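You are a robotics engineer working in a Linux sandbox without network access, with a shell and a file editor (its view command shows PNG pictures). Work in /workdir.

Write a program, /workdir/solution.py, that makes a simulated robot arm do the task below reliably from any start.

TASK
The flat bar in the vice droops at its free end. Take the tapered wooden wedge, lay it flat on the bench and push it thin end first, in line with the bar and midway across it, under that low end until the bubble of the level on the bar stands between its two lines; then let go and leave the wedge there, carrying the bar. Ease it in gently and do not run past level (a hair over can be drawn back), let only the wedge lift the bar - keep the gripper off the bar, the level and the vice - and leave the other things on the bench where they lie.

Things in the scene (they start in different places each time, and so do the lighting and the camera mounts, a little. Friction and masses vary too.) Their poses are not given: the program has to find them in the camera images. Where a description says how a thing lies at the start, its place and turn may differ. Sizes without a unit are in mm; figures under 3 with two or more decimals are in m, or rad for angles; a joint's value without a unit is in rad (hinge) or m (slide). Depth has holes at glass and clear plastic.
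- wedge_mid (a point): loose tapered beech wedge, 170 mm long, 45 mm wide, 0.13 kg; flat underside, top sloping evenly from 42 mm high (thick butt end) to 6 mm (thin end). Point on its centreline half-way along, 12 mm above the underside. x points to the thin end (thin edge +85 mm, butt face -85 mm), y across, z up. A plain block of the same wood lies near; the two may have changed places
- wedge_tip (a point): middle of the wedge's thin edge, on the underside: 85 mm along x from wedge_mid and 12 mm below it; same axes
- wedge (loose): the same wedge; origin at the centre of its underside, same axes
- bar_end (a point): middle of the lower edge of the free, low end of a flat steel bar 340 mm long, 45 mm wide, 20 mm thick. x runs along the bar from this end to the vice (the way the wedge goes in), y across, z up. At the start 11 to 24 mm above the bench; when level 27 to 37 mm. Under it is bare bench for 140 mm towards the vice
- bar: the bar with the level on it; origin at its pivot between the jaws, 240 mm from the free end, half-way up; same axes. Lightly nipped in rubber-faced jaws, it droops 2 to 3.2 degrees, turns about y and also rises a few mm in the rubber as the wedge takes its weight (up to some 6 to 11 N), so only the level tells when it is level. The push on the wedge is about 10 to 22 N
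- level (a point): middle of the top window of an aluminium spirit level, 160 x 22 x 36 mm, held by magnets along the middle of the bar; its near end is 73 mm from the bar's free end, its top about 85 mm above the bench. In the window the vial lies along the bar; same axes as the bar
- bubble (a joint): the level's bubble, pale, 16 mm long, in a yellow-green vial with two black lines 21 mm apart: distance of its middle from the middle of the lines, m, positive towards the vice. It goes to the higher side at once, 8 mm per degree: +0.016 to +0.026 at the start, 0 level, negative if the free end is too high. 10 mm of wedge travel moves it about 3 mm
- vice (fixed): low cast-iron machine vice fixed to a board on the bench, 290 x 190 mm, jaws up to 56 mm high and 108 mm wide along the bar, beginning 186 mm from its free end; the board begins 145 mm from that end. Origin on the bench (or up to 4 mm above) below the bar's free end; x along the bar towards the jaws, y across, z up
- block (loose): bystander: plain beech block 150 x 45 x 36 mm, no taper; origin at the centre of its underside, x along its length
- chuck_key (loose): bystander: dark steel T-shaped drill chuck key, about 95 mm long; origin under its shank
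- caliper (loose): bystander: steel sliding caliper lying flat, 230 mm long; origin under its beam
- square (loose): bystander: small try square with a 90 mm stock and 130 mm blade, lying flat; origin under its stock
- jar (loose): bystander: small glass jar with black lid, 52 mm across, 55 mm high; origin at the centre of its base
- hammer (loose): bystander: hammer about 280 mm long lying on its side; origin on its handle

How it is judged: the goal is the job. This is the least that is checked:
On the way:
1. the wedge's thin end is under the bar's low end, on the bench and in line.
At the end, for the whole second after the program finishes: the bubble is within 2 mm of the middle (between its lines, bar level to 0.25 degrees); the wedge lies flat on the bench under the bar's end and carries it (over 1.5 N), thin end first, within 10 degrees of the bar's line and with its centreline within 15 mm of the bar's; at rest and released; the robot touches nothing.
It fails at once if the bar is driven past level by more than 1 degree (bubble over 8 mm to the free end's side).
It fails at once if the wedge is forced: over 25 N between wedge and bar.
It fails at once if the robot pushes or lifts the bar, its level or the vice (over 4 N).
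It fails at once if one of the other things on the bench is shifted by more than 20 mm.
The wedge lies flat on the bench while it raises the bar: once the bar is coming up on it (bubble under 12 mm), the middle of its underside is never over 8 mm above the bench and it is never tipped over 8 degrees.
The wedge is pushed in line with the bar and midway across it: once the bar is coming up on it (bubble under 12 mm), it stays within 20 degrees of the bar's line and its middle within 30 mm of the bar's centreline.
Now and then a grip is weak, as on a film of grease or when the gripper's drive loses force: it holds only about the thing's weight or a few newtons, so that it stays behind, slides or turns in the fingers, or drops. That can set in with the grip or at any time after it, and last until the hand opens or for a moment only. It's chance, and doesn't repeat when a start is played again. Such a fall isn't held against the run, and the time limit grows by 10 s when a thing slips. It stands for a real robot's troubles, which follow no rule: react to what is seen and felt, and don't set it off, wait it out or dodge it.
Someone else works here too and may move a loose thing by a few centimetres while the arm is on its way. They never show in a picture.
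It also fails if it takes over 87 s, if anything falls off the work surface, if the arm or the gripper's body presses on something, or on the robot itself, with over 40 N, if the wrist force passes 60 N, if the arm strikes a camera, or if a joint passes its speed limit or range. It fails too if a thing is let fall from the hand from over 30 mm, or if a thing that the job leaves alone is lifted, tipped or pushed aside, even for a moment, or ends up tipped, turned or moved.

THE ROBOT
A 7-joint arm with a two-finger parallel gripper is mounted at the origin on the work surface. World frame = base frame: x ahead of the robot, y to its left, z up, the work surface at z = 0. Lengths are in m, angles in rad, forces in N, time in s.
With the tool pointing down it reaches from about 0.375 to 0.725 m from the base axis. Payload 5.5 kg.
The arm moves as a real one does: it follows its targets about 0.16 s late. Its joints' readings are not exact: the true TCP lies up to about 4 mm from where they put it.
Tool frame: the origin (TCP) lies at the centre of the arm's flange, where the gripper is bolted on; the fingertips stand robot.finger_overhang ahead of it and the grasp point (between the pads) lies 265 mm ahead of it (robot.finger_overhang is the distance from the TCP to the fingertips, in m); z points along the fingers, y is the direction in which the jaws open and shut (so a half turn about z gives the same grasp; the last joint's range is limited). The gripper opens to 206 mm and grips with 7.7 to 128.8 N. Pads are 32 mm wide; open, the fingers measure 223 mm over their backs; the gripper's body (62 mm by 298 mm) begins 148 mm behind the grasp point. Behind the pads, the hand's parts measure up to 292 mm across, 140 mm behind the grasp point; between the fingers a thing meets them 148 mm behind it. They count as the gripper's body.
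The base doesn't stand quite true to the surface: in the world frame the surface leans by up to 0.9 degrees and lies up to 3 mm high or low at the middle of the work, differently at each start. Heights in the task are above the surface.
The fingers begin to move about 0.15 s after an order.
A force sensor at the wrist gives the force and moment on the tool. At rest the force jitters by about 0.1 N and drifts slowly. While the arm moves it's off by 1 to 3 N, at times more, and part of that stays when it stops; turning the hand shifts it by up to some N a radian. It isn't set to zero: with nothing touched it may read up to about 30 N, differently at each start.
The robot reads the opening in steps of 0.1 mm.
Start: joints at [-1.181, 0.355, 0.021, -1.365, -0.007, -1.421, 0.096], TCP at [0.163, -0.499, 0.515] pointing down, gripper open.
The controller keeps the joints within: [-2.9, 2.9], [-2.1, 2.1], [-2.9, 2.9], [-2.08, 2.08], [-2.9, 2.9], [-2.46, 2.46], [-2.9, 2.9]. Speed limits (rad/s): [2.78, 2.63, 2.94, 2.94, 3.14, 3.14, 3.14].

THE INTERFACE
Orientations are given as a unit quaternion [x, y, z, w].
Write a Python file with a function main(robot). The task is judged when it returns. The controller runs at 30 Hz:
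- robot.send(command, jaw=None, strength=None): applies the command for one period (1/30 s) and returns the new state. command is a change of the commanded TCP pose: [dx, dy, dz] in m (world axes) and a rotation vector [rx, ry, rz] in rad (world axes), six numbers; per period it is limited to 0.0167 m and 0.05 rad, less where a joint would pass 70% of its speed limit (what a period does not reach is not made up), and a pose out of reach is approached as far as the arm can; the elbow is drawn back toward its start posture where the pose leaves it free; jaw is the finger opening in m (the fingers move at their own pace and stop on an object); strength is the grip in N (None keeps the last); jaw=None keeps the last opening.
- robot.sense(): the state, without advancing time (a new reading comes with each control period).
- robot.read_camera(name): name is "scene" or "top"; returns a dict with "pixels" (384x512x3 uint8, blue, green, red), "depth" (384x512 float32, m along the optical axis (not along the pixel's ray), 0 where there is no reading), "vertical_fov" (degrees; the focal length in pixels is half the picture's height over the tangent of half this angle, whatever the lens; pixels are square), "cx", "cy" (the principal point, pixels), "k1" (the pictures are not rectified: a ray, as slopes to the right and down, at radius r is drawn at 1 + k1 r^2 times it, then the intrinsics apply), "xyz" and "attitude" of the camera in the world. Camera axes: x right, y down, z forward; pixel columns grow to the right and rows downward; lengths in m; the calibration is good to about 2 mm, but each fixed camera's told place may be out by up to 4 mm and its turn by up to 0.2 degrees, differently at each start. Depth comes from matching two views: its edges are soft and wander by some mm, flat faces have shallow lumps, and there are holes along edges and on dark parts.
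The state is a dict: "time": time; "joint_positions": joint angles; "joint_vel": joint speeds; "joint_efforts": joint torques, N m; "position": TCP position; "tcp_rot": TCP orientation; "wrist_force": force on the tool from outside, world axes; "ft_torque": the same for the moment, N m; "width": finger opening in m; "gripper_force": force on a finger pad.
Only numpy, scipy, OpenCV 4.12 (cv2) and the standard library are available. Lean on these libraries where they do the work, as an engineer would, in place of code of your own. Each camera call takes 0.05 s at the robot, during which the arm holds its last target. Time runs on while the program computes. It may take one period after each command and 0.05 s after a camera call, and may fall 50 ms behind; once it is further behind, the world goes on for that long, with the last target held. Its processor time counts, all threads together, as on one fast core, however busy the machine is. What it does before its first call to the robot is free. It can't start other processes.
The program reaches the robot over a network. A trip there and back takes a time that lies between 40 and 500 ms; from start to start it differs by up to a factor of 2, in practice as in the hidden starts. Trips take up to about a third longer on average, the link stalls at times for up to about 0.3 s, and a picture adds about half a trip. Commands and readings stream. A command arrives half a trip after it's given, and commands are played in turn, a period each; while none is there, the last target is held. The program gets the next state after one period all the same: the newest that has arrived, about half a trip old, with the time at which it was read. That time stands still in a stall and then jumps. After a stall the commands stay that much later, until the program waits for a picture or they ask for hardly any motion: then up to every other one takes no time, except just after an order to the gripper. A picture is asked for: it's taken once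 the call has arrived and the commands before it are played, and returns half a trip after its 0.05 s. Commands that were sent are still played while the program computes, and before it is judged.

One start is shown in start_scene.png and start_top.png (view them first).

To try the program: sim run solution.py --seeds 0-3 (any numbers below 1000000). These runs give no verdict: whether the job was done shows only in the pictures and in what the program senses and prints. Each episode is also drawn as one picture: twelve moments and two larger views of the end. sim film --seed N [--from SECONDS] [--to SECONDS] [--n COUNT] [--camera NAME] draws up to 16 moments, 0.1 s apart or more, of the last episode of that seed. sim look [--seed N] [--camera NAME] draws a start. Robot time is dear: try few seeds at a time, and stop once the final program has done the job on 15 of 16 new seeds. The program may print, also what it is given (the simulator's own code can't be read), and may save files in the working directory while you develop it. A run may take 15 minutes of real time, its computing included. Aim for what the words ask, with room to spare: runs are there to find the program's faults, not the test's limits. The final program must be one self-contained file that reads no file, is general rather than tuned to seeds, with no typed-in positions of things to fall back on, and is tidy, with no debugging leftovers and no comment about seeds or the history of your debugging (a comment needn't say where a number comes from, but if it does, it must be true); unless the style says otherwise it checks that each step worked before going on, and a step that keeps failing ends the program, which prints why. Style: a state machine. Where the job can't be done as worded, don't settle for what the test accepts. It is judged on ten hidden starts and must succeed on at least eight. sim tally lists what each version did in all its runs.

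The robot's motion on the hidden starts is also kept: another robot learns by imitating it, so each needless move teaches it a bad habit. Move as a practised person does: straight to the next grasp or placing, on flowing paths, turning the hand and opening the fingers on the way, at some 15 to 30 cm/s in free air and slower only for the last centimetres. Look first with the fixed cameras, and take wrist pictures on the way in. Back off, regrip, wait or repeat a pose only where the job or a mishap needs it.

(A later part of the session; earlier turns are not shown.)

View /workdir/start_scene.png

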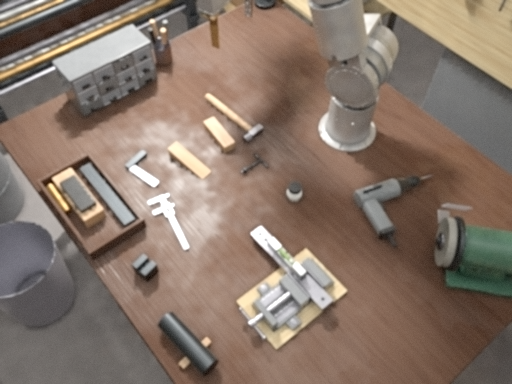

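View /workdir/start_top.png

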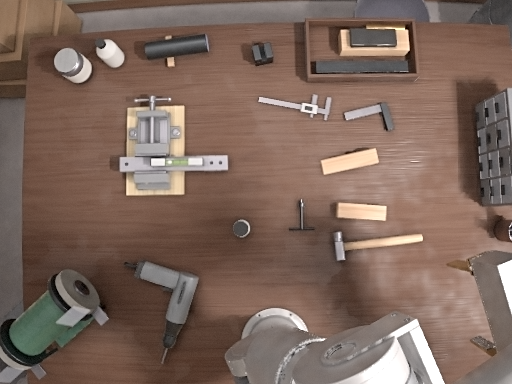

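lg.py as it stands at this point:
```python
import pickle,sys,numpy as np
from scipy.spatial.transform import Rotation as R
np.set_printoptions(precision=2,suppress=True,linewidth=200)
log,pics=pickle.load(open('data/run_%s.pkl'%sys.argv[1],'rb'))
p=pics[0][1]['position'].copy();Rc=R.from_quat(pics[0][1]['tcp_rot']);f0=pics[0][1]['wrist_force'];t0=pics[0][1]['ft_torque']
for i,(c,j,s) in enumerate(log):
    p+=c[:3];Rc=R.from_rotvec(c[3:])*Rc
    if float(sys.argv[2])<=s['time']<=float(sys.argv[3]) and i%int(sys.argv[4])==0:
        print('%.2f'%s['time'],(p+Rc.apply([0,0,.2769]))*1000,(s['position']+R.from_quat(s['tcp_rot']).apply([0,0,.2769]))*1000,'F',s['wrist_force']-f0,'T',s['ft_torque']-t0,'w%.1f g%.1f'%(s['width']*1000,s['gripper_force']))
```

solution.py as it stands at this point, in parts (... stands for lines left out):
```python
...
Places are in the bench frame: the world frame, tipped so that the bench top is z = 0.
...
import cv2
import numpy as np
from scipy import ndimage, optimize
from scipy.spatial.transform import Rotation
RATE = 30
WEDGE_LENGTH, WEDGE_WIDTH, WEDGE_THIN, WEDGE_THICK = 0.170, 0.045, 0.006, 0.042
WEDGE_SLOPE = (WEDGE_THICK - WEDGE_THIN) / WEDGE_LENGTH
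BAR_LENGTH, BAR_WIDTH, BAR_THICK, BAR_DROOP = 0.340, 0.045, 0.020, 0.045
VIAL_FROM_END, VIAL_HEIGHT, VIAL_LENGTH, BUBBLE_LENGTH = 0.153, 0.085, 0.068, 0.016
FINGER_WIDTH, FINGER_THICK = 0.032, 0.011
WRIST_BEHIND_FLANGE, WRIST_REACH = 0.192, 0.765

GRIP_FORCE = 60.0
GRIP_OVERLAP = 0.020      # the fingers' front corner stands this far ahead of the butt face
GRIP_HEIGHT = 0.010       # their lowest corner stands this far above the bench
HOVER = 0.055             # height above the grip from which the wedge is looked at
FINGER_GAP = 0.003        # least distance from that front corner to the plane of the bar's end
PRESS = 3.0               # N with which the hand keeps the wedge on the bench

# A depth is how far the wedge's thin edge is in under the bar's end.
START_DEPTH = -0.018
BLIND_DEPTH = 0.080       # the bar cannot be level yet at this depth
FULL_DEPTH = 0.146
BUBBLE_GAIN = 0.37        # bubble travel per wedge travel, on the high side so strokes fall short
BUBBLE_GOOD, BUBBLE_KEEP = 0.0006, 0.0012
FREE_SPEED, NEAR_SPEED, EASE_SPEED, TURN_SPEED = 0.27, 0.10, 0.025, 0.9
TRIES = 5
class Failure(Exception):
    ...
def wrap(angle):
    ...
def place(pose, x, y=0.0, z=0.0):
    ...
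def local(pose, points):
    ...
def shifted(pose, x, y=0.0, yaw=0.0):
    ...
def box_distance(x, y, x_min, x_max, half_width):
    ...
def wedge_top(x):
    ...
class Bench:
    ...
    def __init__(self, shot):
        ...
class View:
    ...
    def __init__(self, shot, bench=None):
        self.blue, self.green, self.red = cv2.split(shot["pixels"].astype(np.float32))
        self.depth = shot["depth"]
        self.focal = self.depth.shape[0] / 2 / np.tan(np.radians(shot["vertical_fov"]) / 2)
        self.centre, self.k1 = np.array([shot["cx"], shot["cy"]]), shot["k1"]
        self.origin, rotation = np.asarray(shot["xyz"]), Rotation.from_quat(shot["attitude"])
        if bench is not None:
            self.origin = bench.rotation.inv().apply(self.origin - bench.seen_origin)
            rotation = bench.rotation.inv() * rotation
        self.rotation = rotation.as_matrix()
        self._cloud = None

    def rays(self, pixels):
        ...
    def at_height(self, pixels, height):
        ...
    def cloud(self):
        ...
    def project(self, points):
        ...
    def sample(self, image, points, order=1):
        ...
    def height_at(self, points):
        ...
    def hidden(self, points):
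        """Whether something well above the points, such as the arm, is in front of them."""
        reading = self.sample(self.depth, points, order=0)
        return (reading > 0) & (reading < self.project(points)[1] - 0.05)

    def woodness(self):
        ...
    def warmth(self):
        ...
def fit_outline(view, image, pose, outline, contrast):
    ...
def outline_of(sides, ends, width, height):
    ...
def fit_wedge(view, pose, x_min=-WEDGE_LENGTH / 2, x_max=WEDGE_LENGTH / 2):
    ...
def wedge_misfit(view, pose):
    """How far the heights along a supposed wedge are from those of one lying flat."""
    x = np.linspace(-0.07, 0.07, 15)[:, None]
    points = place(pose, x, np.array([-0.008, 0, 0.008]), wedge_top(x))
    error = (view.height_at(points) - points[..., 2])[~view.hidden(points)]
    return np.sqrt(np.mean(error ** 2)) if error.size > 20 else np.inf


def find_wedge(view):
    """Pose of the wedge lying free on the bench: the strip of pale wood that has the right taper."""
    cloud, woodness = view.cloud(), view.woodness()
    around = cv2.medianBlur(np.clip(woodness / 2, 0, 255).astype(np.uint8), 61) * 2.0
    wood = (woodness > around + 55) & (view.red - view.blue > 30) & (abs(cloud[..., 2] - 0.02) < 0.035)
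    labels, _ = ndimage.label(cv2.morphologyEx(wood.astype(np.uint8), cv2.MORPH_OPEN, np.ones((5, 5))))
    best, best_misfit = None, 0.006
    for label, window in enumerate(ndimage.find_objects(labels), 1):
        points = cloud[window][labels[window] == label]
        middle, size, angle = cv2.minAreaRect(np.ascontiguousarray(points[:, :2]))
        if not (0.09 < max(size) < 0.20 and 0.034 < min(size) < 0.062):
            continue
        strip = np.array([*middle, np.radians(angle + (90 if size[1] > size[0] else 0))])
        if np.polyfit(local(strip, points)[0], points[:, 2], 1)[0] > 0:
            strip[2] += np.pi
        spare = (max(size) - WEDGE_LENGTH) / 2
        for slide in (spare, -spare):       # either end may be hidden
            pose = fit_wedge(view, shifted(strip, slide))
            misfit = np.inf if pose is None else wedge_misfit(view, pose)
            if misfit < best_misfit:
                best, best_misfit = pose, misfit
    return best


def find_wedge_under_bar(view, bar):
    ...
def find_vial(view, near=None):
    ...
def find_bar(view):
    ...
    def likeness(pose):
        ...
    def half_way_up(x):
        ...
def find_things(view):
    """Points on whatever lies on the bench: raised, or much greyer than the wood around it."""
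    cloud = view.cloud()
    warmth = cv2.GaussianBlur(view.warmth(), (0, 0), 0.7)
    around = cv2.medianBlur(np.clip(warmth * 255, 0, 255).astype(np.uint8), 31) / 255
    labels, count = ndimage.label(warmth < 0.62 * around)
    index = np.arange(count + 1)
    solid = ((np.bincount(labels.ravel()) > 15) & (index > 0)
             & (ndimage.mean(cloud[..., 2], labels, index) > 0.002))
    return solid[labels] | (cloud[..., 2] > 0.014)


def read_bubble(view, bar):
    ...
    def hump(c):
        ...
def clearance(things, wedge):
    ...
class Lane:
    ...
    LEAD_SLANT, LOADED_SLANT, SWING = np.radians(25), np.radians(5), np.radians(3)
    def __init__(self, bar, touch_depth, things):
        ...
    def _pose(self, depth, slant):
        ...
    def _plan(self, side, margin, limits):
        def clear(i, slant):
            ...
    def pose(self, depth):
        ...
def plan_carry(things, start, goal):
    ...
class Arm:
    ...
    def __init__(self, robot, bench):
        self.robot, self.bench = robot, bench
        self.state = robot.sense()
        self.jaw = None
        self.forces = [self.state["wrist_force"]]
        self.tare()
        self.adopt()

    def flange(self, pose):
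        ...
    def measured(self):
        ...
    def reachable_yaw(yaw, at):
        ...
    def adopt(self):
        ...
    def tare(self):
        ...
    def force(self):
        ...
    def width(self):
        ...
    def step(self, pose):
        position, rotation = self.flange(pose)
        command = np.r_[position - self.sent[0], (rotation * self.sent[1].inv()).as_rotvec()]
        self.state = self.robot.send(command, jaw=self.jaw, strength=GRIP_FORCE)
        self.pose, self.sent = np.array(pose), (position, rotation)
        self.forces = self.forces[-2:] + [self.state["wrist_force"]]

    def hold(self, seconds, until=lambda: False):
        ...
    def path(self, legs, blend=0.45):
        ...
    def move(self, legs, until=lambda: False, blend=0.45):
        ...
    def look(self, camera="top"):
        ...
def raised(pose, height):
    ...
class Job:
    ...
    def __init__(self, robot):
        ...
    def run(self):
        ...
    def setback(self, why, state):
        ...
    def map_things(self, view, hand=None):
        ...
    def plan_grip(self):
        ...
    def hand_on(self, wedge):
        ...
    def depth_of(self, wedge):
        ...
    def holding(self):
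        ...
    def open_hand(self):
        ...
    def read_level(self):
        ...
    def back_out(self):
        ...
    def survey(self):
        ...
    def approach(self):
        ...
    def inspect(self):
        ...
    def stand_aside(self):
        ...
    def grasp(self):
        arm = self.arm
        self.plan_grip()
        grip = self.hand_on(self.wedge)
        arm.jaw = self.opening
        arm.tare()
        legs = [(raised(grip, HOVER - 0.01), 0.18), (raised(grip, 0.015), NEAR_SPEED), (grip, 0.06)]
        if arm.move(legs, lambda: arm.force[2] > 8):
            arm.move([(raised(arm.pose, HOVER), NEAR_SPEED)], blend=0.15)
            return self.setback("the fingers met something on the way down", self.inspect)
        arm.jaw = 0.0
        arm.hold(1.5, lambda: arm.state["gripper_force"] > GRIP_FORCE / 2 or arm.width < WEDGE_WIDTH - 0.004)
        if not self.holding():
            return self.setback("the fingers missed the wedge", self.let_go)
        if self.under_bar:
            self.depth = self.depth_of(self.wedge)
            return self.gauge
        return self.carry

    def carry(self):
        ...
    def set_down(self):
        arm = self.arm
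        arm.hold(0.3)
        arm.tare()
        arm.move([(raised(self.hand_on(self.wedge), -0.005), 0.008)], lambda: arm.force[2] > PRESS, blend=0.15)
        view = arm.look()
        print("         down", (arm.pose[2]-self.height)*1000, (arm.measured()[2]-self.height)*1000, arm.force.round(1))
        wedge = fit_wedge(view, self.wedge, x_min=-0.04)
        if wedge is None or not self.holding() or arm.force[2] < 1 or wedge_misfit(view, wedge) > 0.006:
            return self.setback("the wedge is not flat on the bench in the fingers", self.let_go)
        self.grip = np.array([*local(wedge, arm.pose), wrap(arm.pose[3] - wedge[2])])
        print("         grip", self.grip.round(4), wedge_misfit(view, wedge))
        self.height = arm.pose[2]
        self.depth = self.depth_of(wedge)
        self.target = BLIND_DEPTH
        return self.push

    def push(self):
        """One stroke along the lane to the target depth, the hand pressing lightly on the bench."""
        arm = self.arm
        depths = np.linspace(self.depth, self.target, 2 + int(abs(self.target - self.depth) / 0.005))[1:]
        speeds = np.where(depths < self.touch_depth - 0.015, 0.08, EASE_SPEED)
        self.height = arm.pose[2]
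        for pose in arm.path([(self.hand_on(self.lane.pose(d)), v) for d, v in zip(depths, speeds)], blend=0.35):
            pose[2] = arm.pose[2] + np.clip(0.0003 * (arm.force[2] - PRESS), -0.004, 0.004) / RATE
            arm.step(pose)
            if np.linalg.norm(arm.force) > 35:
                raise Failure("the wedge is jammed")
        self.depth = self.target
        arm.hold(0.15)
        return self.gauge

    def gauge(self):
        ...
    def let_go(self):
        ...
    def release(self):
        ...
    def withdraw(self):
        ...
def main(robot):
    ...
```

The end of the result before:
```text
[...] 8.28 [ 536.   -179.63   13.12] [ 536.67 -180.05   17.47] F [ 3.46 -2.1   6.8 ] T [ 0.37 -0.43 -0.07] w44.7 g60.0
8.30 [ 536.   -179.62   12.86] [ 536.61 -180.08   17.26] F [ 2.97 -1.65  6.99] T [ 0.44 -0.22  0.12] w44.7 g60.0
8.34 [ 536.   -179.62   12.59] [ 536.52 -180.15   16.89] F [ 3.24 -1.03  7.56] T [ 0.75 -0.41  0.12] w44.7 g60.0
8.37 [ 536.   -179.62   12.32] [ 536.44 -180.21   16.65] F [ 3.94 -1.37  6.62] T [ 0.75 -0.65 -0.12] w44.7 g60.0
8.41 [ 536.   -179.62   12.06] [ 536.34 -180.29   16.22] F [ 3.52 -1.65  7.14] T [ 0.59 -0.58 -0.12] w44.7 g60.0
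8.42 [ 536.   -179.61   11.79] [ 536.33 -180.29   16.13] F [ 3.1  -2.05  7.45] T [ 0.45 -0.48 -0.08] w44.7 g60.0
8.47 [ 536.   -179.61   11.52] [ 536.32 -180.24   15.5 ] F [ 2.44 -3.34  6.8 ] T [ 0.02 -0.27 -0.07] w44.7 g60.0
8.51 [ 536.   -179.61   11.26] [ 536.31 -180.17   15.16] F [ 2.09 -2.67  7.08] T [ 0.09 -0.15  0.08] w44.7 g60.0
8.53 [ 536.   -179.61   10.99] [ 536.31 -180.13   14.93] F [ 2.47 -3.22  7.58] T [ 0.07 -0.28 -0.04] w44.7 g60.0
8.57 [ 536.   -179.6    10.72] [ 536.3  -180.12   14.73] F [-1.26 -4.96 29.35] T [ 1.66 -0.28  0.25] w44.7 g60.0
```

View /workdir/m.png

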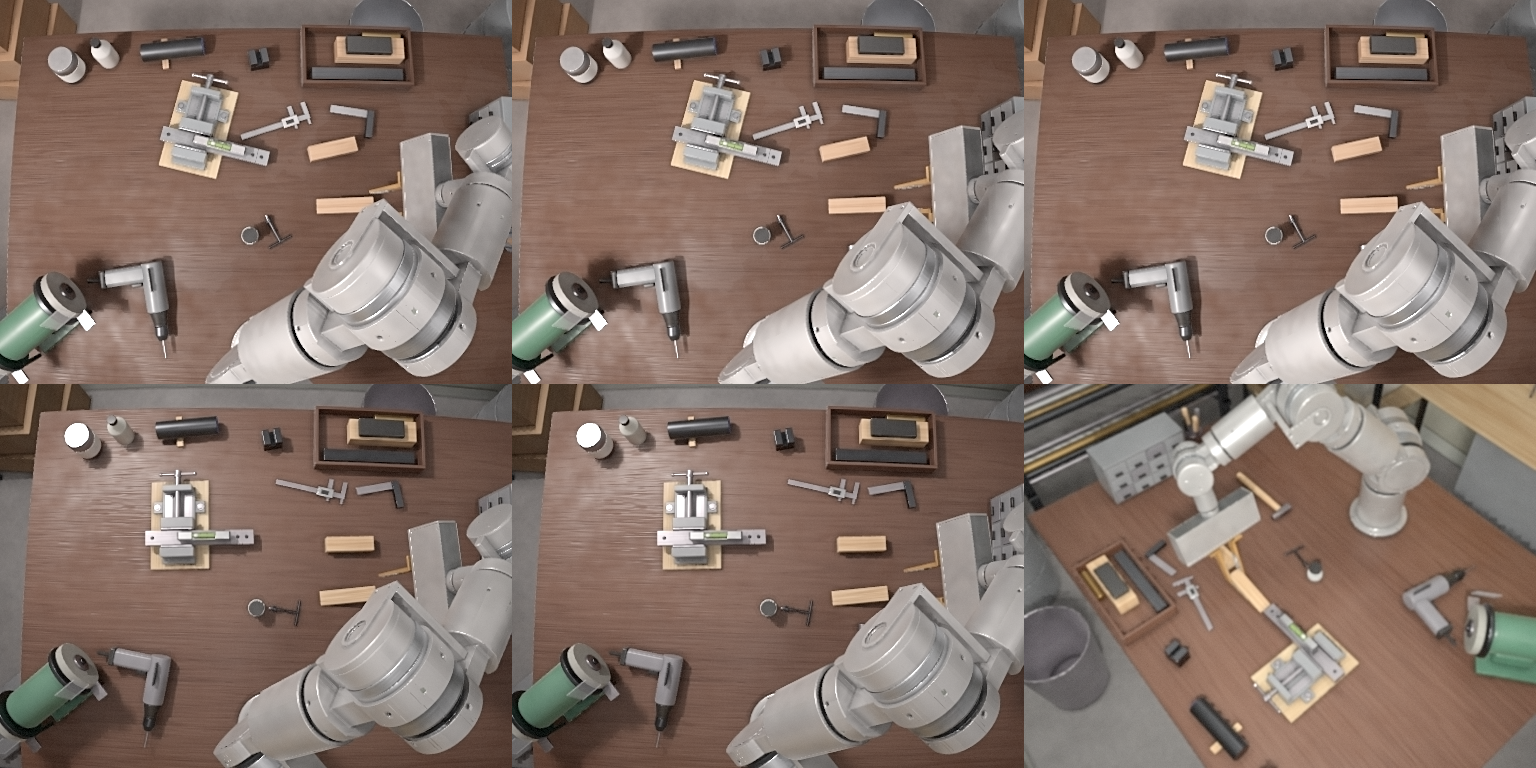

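```bash
cd /workdir; python3 lg.py 10057 5.3 7.3 2; for k in 52311 48498; do echo; python3 lg.py $k 7.0 10 3 | tail -18; done; sim film --seed 0 --from 5.4 --to 8.8 --n 8
```

```text
5.30 [ 451.68 -325.05   11.95] [ 451.27 -325.4    15.33] F [ 2.09 -0.62  0.79] T [-0.98 -0.1  -0.09] w61.0 g0.0
5.37 [ 451.68 -325.05   11.95] [ 451.42 -325.25   13.68] F [ 1.6  -0.43  1.52] T [-0.97 -0.09 -0.07] w61.0 g0.0
5.44 [ 451.68 -325.05   11.95] [ 451.68 -325.32   12.86] F [ 1.28 -0.56  1.75] T [-0.98 -0.1  -0.09] w61.0 g0.0
5.50 [ 451.68 -325.05   11.95] [ 451.87 -325.48   12.71] F [ 1.35 -0.88  1.67] T [-0.98 -0.11 -0.08] w61.0 g0.0
5.58 [ 451.68 -325.05   11.95] [ 452.02 -325.6    12.65] F [ 1.58 -0.59  1.49] T [-0.97 -0.09 -0.07] w59.2 g0.0
5.64 [ 451.68 -325.05   11.95] [ 452.  -325.6   12.6] F [ 1.21 -0.64  1.92] T [-0.98 -0.01 -0.04] w47.1 g0.1
5.71 [ 451.68 -325.05   11.97] [ 451.97 -325.55   12.59] F [ 2.36 -1.5   5.9 ] T [-0.77 -0.37 -0.19] w44.8 g59.7
5.77 [ 451.68 -325.05   12.25] [ 451.97 -325.55   12.59] F [ 2.38 -1.36  5.6 ] T [-0.75 -0.4  -0.19] w44.8 g59.7
5.83 [ 451.68 -325.06   13.37] [ 451.91 -325.55   12.57] F [-3.79 -3.69  2.01] T [-1.38  0.79  0.39] w44.6 g60.7
5.91 [ 451.7  -325.06   15.87] [ 451.95 -325.52   12.45] F [ 2.22 -1.84  5.37] T [-0.94 -0.31 -0.16] w44.8 g43.5
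5.96 [ 451.98 -324.61   19.74] [ 451.91 -325.47   12.38] F [ 2.38 -1.64  5.16] T [-0.9 -0.4 -0.2] w44.8 g43.0
6.03 [ 453.11 -322.73   24.19] [ 451.86 -325.42   12.36] F [ 2.51 -1.58  5.29] T [-0.85 -0.41 -0.2 ] w44.8 g43.0
6.11 [ 455.66 -318.43   28.11] [ 451.86 -325.42   12.36] F [ 2.38 -1.71  5.49] T [-0.85 -0.41 -0.2 ] w44.8 g43.0
6.17 [ 459.86 -311.29   30.68] [ 451.86 -325.42   12.36] F [ 2.4  -1.59  5.39] T [-0.84 -0.43 -0.18] w44.8 g43.0
6.24 [ 465.48 -301.73   31.89] [ 451.54 -325.16   12.51] F [ 1.56 -0.85 -0.79] T [-1.21 -0.19 -0.13] w44.8 g43.0
6.30 [ 471.95 -290.72   32.28] [ 450.1  -324.02   14.12] F [ 0.68 -1.17 -0.6 ] T [-1.15 -0.11 -0.08] w44.8 g43.0
6.36 [ 478.68 -279.25   32.41] [ 449.27 -323.44   17.38] F [-0.14 -1.2  -0.59] T [-1.19  0.1   0.02] w44.8 g43.0
6.44 [ 485.41 -267.74   32.52] [ 453.77 -321.49   24.15] F [ 0.35 -3.49 -0.79] T [-1.56 -0.04 -0.04] w44.7 g60.0
6.49 [ 492.12 -256.22   32.63] [ 457.98 -316.33   28.52] F [-0.58 -2.08 -0.11] T [-1.32  0.03 -0.04] w44.7 g60.0
6.58 [ 498.8  -244.68   32.75] [ 466.12 -304.54   32.76] F [ 0.89 -2.34  1.23] T [-1.25 -0.1  -0.09] w44.7 g60.0
6.63 [ 505.45 -233.13   32.86] [ 471.38 -295.02   33.66] F [ 1.83 -1.55  0.55] T [-1.26 -0.05 -0.09] w44.7 g60.0
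6.70 [ 512.09 -221.56   32.98] [ 476.91 -283.11   33.82] F [ 4.17 -1.41  1.61] T [-1.22  0.   -0.07] w44.7 g60.0
6.76 [ 518.64 -210.12   33.01] [ 482.02 -272.51   33.75] F [ 1.71 -1.57  0.61] T [-1.21  0.05 -0.06] w44.7 g60.0
6.83 [ 524.72 -199.5    32.57] [ 489.23 -259.14   33.75] F [ 2.98 -2.    0.9 ] T [-1.2   0.05 -0.06] w44.7 g60.0
6.91 [ 529.74 -190.73   31.05] [ 496.81 -246.02   33.9 ] F [ 1.23 -0.42  1.16] T [-1.2   0.07 -0.06] w44.7 g60.0
6.97 [ 533.23 -184.61   28.23] [ 502.71 -235.89   34.04] F [ 2.63 -1.46  0.51] T [-1.19  0.09 -0.06] w44.7 g60.0
7.03 [ 535.14 -181.24   24.63] [ 509.34 -224.33   34.17] F [ 3.74 -2.75  0.84] T [-1.19  0.1  -0.07] w44.7 g60.0
7.09 [ 535.86 -179.94   21.21] [ 515.02 -214.27   34.21] F [ 2.16 -0.71  1.31] T [-1.15  0.13 -0.06] w44.7 g60.0
7.17 [ 535.99 -179.69   18.82] [ 522.6  -200.57   33.86] F [ 2.44 -0.12  1.24] T [-1.07  0.13 -0.07] w44.7 g60.0
7.23 [ 536.   -179.67   17.69] [ 527.18 -192.16   32.96] F [3.39 1.04 0.25] T [-1.    0.12 -0.07] w44.7 g60.0

7.41 [532.08  57.88  20.86] [535.04  -2.01  31.86] F [-0.69 -2.41 -2.44] T [-1.   -0.25  0.04] w44.8 g59.8
7.50 [531.99  58.44  17.12] [533.83  16.08  31.86] F [ 0.07 -1.68 -1.26] T [-0.96 -0.26  0.03] w44.8 g59.8
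7.60 [531.98  58.44  16.  ] [532.8   34.57  31.2 ] F [-0.34 -0.08 -2.7 ] T [-0.87 -0.25  0.03] w44.8 g59.8
7.69 [531.98  58.44  15.93] [532.53  47.99  28.98] F [-0.94 -0.45 -3.15] T [-0.82 -0.21  0.06] w44.8 g59.8
7.80 [531.98  58.44  15.93] [533.31  55.9   25.98] F [-0.46  0.12 -1.06] T [-0.81 -0.29  0.02] w44.8 g59.8
7.92 [531.98  58.44  15.93] [533.35  57.23  21.2 ] F [-0.62 -1.12 -2.34] T [-0.97 -0.29  0.03] w44.8 g59.8
7.98 [531.98  58.44  15.91] [532.81  56.83  18.68] F [-0.09 -1.11 -2.55] T [-1.02 -0.28  0.04] w44.8 g59.8
8.10 [531.97  58.44  15.39] [531.85  56.54  16.4 ] F [-0.26 -1.   -2.65] T [-1.02 -0.29  0.04] w44.8 g59.8
8.20 [531.96  58.44  14.59] [531.34  56.97  16.01] F [ 0.28 -0.44 -2.96] T [-0.99 -0.27  0.04] w44.8 g59.8
8.29 [531.95  58.45  13.79] [531.02  57.5   15.93] F [-0.3  -0.71 -2.27] T [-1.   -0.29  0.04] w44.8 g59.8
8.42 [531.94  58.45  12.99] [530.47  58.03  15.6 ] F [ 0.15 -0.91 -2.28] T [-0.97 -0.28  0.04] w44.8 g59.8
8.52 [531.93  58.45  12.19] [530.37  58.22  15.2 ] F [-0.42 -0.86 -2.55] T [-0.99 -0.27  0.04] w44.8 g59.8
8.61 [531.92  58.45  11.39] [530.78  58.27  14.82] F [ 0.08 -0.64 -2.68] T [-0.98 -0.29  0.04] w44.8 g59.8
8.68 [531.91  58.46  10.59] [531.    58.28  14.4 ] F [-0.18 -0.84 -2.86] T [-0.98 -0.27  0.05] w44.8 g59.8
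8.81 [531.9   58.46   9.79] [531.56  58.21  13.41] F [ 0.33 -0.76 -2.68] T [-0.99 -0.29  0.04] w44.8 g59.8
8.91 [531.88  58.46   8.99] [531.61  58.21  12.62] F [-0.38 -1.09 -3.  ] T [-1.   -0.28  0.04] w44.8 g59.8
9.01 [531.87  58.46   8.2 ] [531.72  58.2   11.86] F [-0.21 -0.95 -3.04] T [-1.   -0.28  0.04] w44.8 g59.8
9.09 [531.86  58.46   7.4 ] [531.81  58.19  11.22] F [ 0.05 -1.09 -2.95] T [-0.99 -0.29  0.04] w44.8 g59.8

7.07 [ 547.64 -121.84   17.72] [ 545.58 -128.89   28.21] F [-1.1   1.07 -1.64] T [-0.87  0.24  0.07] w44.9 g59.6
7.17 [ 547.64 -121.84   17.72] [ 545.94 -123.83   24.21] F [-0.4   0.54 -2.92] T [-0.97  0.27  0.06] w44.9 g59.6
7.25 [ 547.64 -121.84   17.72] [ 547.84 -123.96   22.72] F [-0.67 -0.91 -1.78] T [-1.05  0.17  0.02] w44.9 g59.6
7.35 [ 547.64 -121.84   17.7 ] [ 548.86 -124.54   20.91] F [-0.71 -0.68 -2.26] T [-1.1   0.17 -0.  ] w44.9 g59.6
7.47 [ 547.64 -121.83   17.19] [ 548.51 -124.01   19.17] F [-0.46 -1.2  -2.15] T [-1.09  0.19  0.02] w44.9 g59.6
7.57 [ 547.65 -121.83   16.39] [ 548.37 -123.46   18.69] F [-0.39 -0.87 -1.86] T [-1.08  0.19  0.02] w44.9 g59.6
7.67 [ 547.65 -121.82   15.59] [ 548.19 -122.94   18.49] F [-0.1  -0.85 -2.02] T [-1.08  0.17  0.02] w44.9 g59.6
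7.77 [ 547.65 -121.81   14.79] [ 547.81 -122.5    18.23] F [-0.52 -0.79 -2.25] T [-1.07  0.18  0.03] w44.9 g59.6
7.86 [ 547.66 -121.8    13.99] [ 547.67 -122.3    17.77] F [-0.78 -1.08 -1.84] T [-1.07  0.19  0.02] w44.9 g59.6
7.97 [ 547.66 -121.8    13.19] [ 547.76 -122.3    16.87] F [-0.2 -1.2 -1.8] T [-1.07  0.18  0.02] w44.9 g59.6
8.07 [ 547.67 -121.79   12.39] [ 547.64 -122.22   15.97] F [-0.42 -0.48 -1.59] T [-1.08  0.19  0.02] w44.9 g59.6
8.15 [ 547.67 -121.78   11.59] [ 547.59 -122.19   15.25] F [-0.01 -1.08 -1.72] T [-1.08  0.18  0.  ] w44.9 g59.6
8.27 [ 547.67 -121.77   10.79] [ 547.59 -122.18   14.34] F [-0.64 -0.78 -1.59] T [-0.99  0.17  0.03] w44.9 g59.6
picture: /workdir/pics/part_0_0.png
```

```bash
cd /workdir; cat > t2.py <<'E'
import pickle,cv2,numpy as np
from solution import *
ims=[]
for k in('10057','35403','52311'):
    log,p=pickle.load(open('data/run_%s.pkl'%k,'rb'));b=Bench(p[0][2]);w0=find_wedge(View(p[0][2],b));view=View(p[1][2],b)
    cloud, woodness = view.cloud(), view.woodness()
    around = cv2.medianBlur(np.clip(woodness / 2, 0, 255).astype(np.uint8), 61) * 2.0
    wood = (woodness > around + 55) & (view.red - view.blue > 30) & (abs(cloud[..., 2] - 0.02) < 0.035)
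    s=np.s_[140:240,300:420]
    H=cv2.applyColorMap(np.clip(cloud[...,2]/.12*255,0,255).astype(np.uint8),cv2.COLORMAP_TURBO);H[view.depth==0]=0
    ims.append(np.hstack([p[1][2]['pixels'][s],np.dstack([wood[s]*255]*3).astype(np.uint8),H[s]]))
    f=fit_wedge(view,w0);print(f,f is not None and wedge_misfit(view,f))
cv2.imwrite('m.png',cv2.resize(np.vstack(ims),None,fx=4,fy=4,interpolation=0))
E
python3 t2.py
```

View /workdir/m.png

```text
[ 0.4501668  -0.24400383  1.59611254] 0.10301031216343487
None False
[ 0.55419785 -0.23349293  1.60593284] 0.0035580997762539326
```

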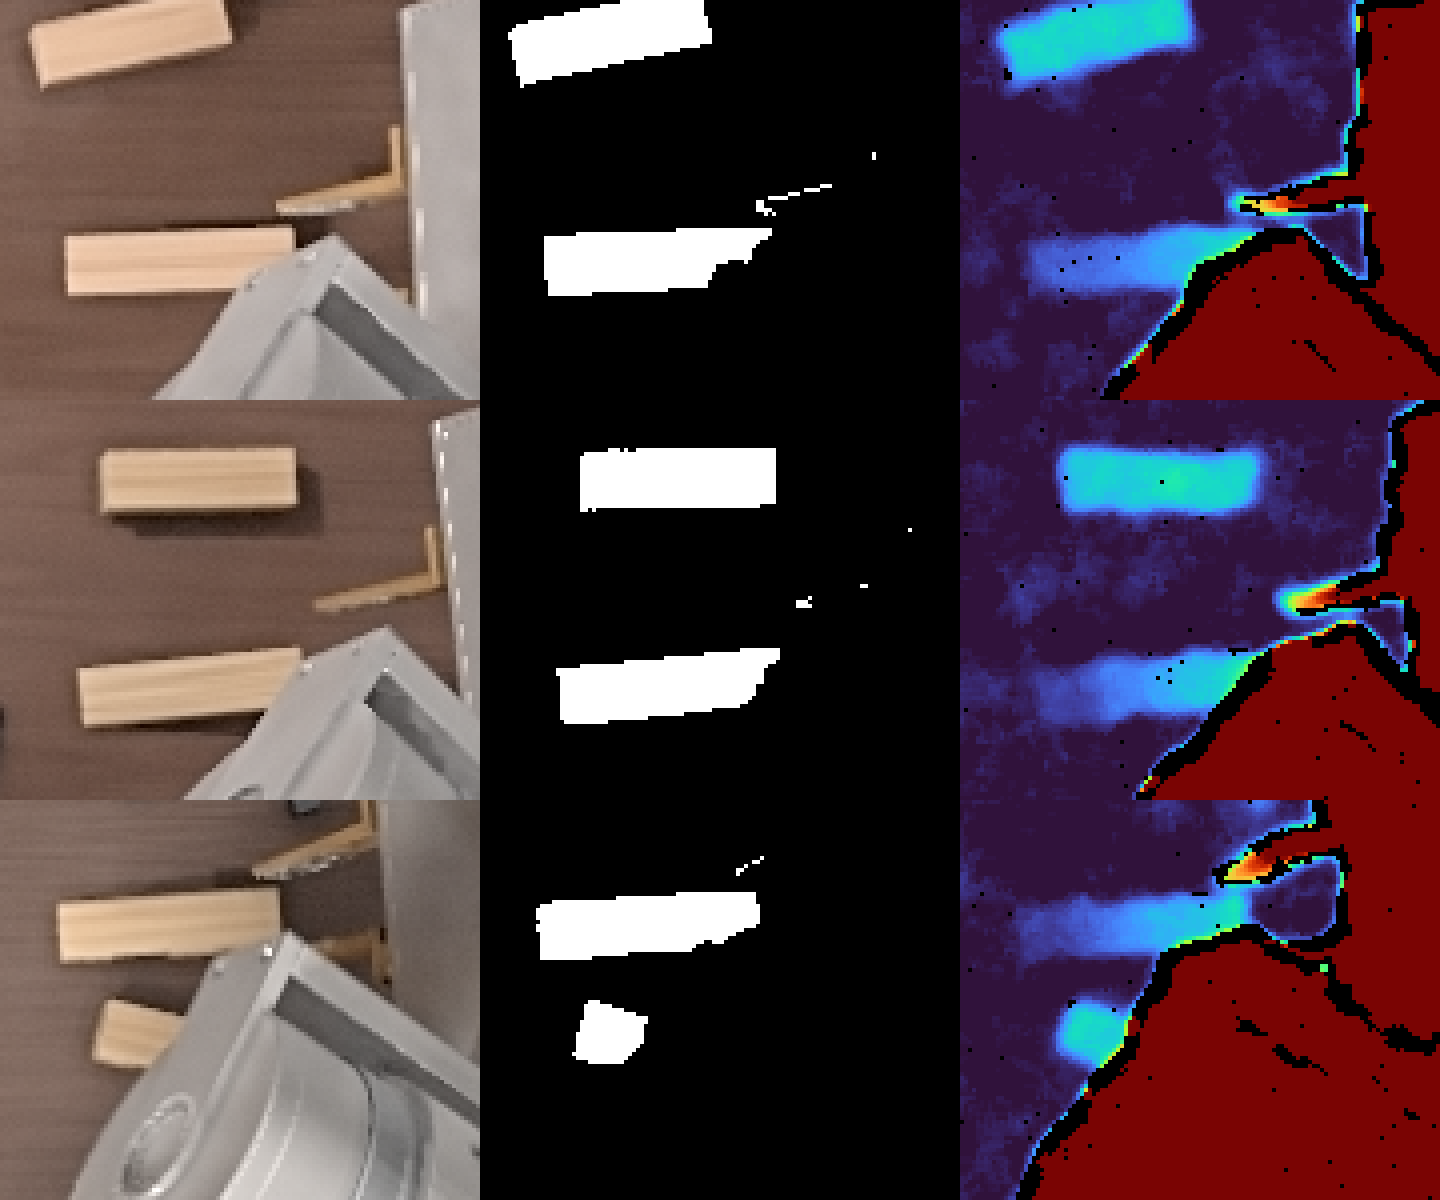

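```bash
cd /workdir; cat > ed.py <<'E'
import sys
def edit(pairs,f='solution.py'):
    s=open(f).read()
    for a,b in pairs:
        assert s.count(a)==1,(s.count(a),a)
        s=s.replace(a,b)
    open(f,'w').write(s)
E
cat > e1.py <<'E'
from ed import edit
edit([
('''        reading = self.sample(self.depth, points, order=0)
        return (reading > 0) & (reading < self.project(points)[1] - 0.05)
''','''        if self._nearest is None:
            self._nearest = cv2.erode(np.where(self.depth > 0, self.depth, np.float32(9)), np.ones((5, 5)))
        return self.sample(self._nearest, points, order=0) < self.project(points)[1] - 0.08
'''),
('        self._cloud = None\n','        self._cloud = self._nearest = None\n'),
('return np.sqrt(np.mean(error ** 2)) if error.size > 20 else np.inf','return np.percentile(abs(error), 70) if error.size >= 15 else np.inf'),
('0.09 < max(size)','0.07 < max(size)'),
('''        if np.polyfit(local(strip, points)[0], points[:, 2], 1)[0] > 0:
            strip[2] += np.pi
''','''        slope = np.polyfit(local(strip, points)[0], points[:, 2], 1)[0]
        if abs(slope) < WEDGE_SLOPE / 2:
            continue
        if slope > 0:
            strip[2] += np.pi
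'''),
('''    labels, count = ndimage.label(warmth < 0.62 * around)
    index = np.arange(count + 1)
    solid = ((np.bincount(labels.ravel()) > 15) & (index > 0)
             & (ndimage.mean(cloud[..., 2], labels, index) > 0.002))
    return solid[labels] | (cloud[..., 2] > 0.014)
''','''    labels, count = ndimage.label(warmth < 0.62 * around)
    index = np.arange(count + 1)
    solid = ((np.bincount(labels.ravel()) > 15) & (index > 0)
             & (ndimage.mean(cloud[..., 2], labels, index) > 0.002))[labels]
    thin_and_dark = view.red < 0.75 * cv2.morphologyEx(view.red, cv2.MORPH_CLOSE, np.ones((5, 5)))
    return ndimage.binary_propagation(solid, np.ones((3, 3)), solid | thin_and_dark) | (cloud[..., 2] > 0.014)
'''),
('''GRIP_FORCE = 60.0
''','''FIRM_GRIP = 50.0
LIGHT_GRIP = 9.0          # lets the wedge settle in the fingers as it meets the bench
'''),
('GRIP_HEIGHT = 0.010 ','GRIP_HEIGHT = 0.013 '),
('PRESS = 3.0 ','PRESS = 5.0 '),
('self.jaw = None\n','self.jaw, self.strength = None, FIRM_GRIP\n'),
('strength=GRIP_FORCE','strength=self.strength'),
('> GRIP_FORCE / 2','> FIRM_GRIP / 2'),
('''        arm.hold(0.3)
        arm.tare()
        arm.move([(raised(self.hand_on(self.wedge), -0.005), 0.008)], lambda: arm.force[2] > PRESS, blend=0.15)
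        view = arm.look()
''','''        arm.strength = LIGHT_GRIP
        arm.hold(0.3)
        arm.tare()
        arm.move([(raised(self.hand_on(self.wedge), -0.005), 0.008)], lambda: arm.force[2] > PRESS, blend=0.15)
        view = arm.look()
        arm.strength = FIRM_GRIP
'''),
('np.where(depths < self.touch_depth - 0.015, 0.08, EASE_SPEED)','np.where(depths < self.touch_depth - 0.015, 0.05, EASE_SPEED)'),
('np.clip(0.0003 * (arm.force[2] - PRESS), -0.004, 0.004)','0.00006 * (arm.force[2] - PRESS)'),
('np.linalg.norm(arm.force) > 35','np.linalg.norm(arm.force) > 50'),
])
E
python3 e1.py; cat solution.py wrap.txt > dev.py; sim run dev.py --seeds 0-1
```

```text
seed 0: stopped at 8.25 s: the force at the wrist passed 60 N (8.25 s, 0.2 s of it while the program computed)
  peaks (forces smoothed over 0.04 s; joint_speed as a share of its limit): {'wrist_N': 60.31, 'joint_speed': 0.19}
  printed:
      0.0 s  survey
      0.4 s  approach
      2.4 s  inspect
             moved [ 1.  -0.4] 0.4 [ 0.45  -0.244  1.598]
      2.8 s  grasp
      4.4 s  carry
             carry 0.02 0.34 0.061 [-5. -5. -5. -5. -0. -0. -0. -0. -0.] 0.040694437835764395
      6.0 s  set_down
             down -3.1999999999999997 -1.6892028509498531 [-1.5 -1.2 18. ]
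             grip [-0.082  -0.0003  0.0176] 0.005123137188308381
      7.6 s  push
    key 10057
seed 1: ran (12.57 s, 0.21 s of it while the program computed)
  peaks (forces smoothed over 0.04 s; joint_speed as a share of its limit): {'wrist_N': 46.81, 'joint_speed': 0.19}
  printed:
      0.0 s  survey
      0.4 s  approach
      2.8 s  inspect
             moved [ 0.1 -0.6] 0.8 [ 0.554 -0.233  1.606]
      3.3 s  grasp
      5.0 s  carry
             carry 0.02 0.34 0.061 [0. 0. 0. 0. 0. 0. 0. 0. 0.] 0.04104660596218376
      7.7 s  set_down
             down -4.911111111111112 -4.046536939138763 [-1.4 -3.5 17.5]
             grip [-0.0824 -0.0039  0.0144] 0.003621589814915378
      9.7 s  push
    stopped: the wedge is jammed
    key 52311
seed 0 drawn, picture: /workdir/pics/film_13_0.png
seed 1 drawn, picture: /workdir/pics/film_13_1.png
2 run
```

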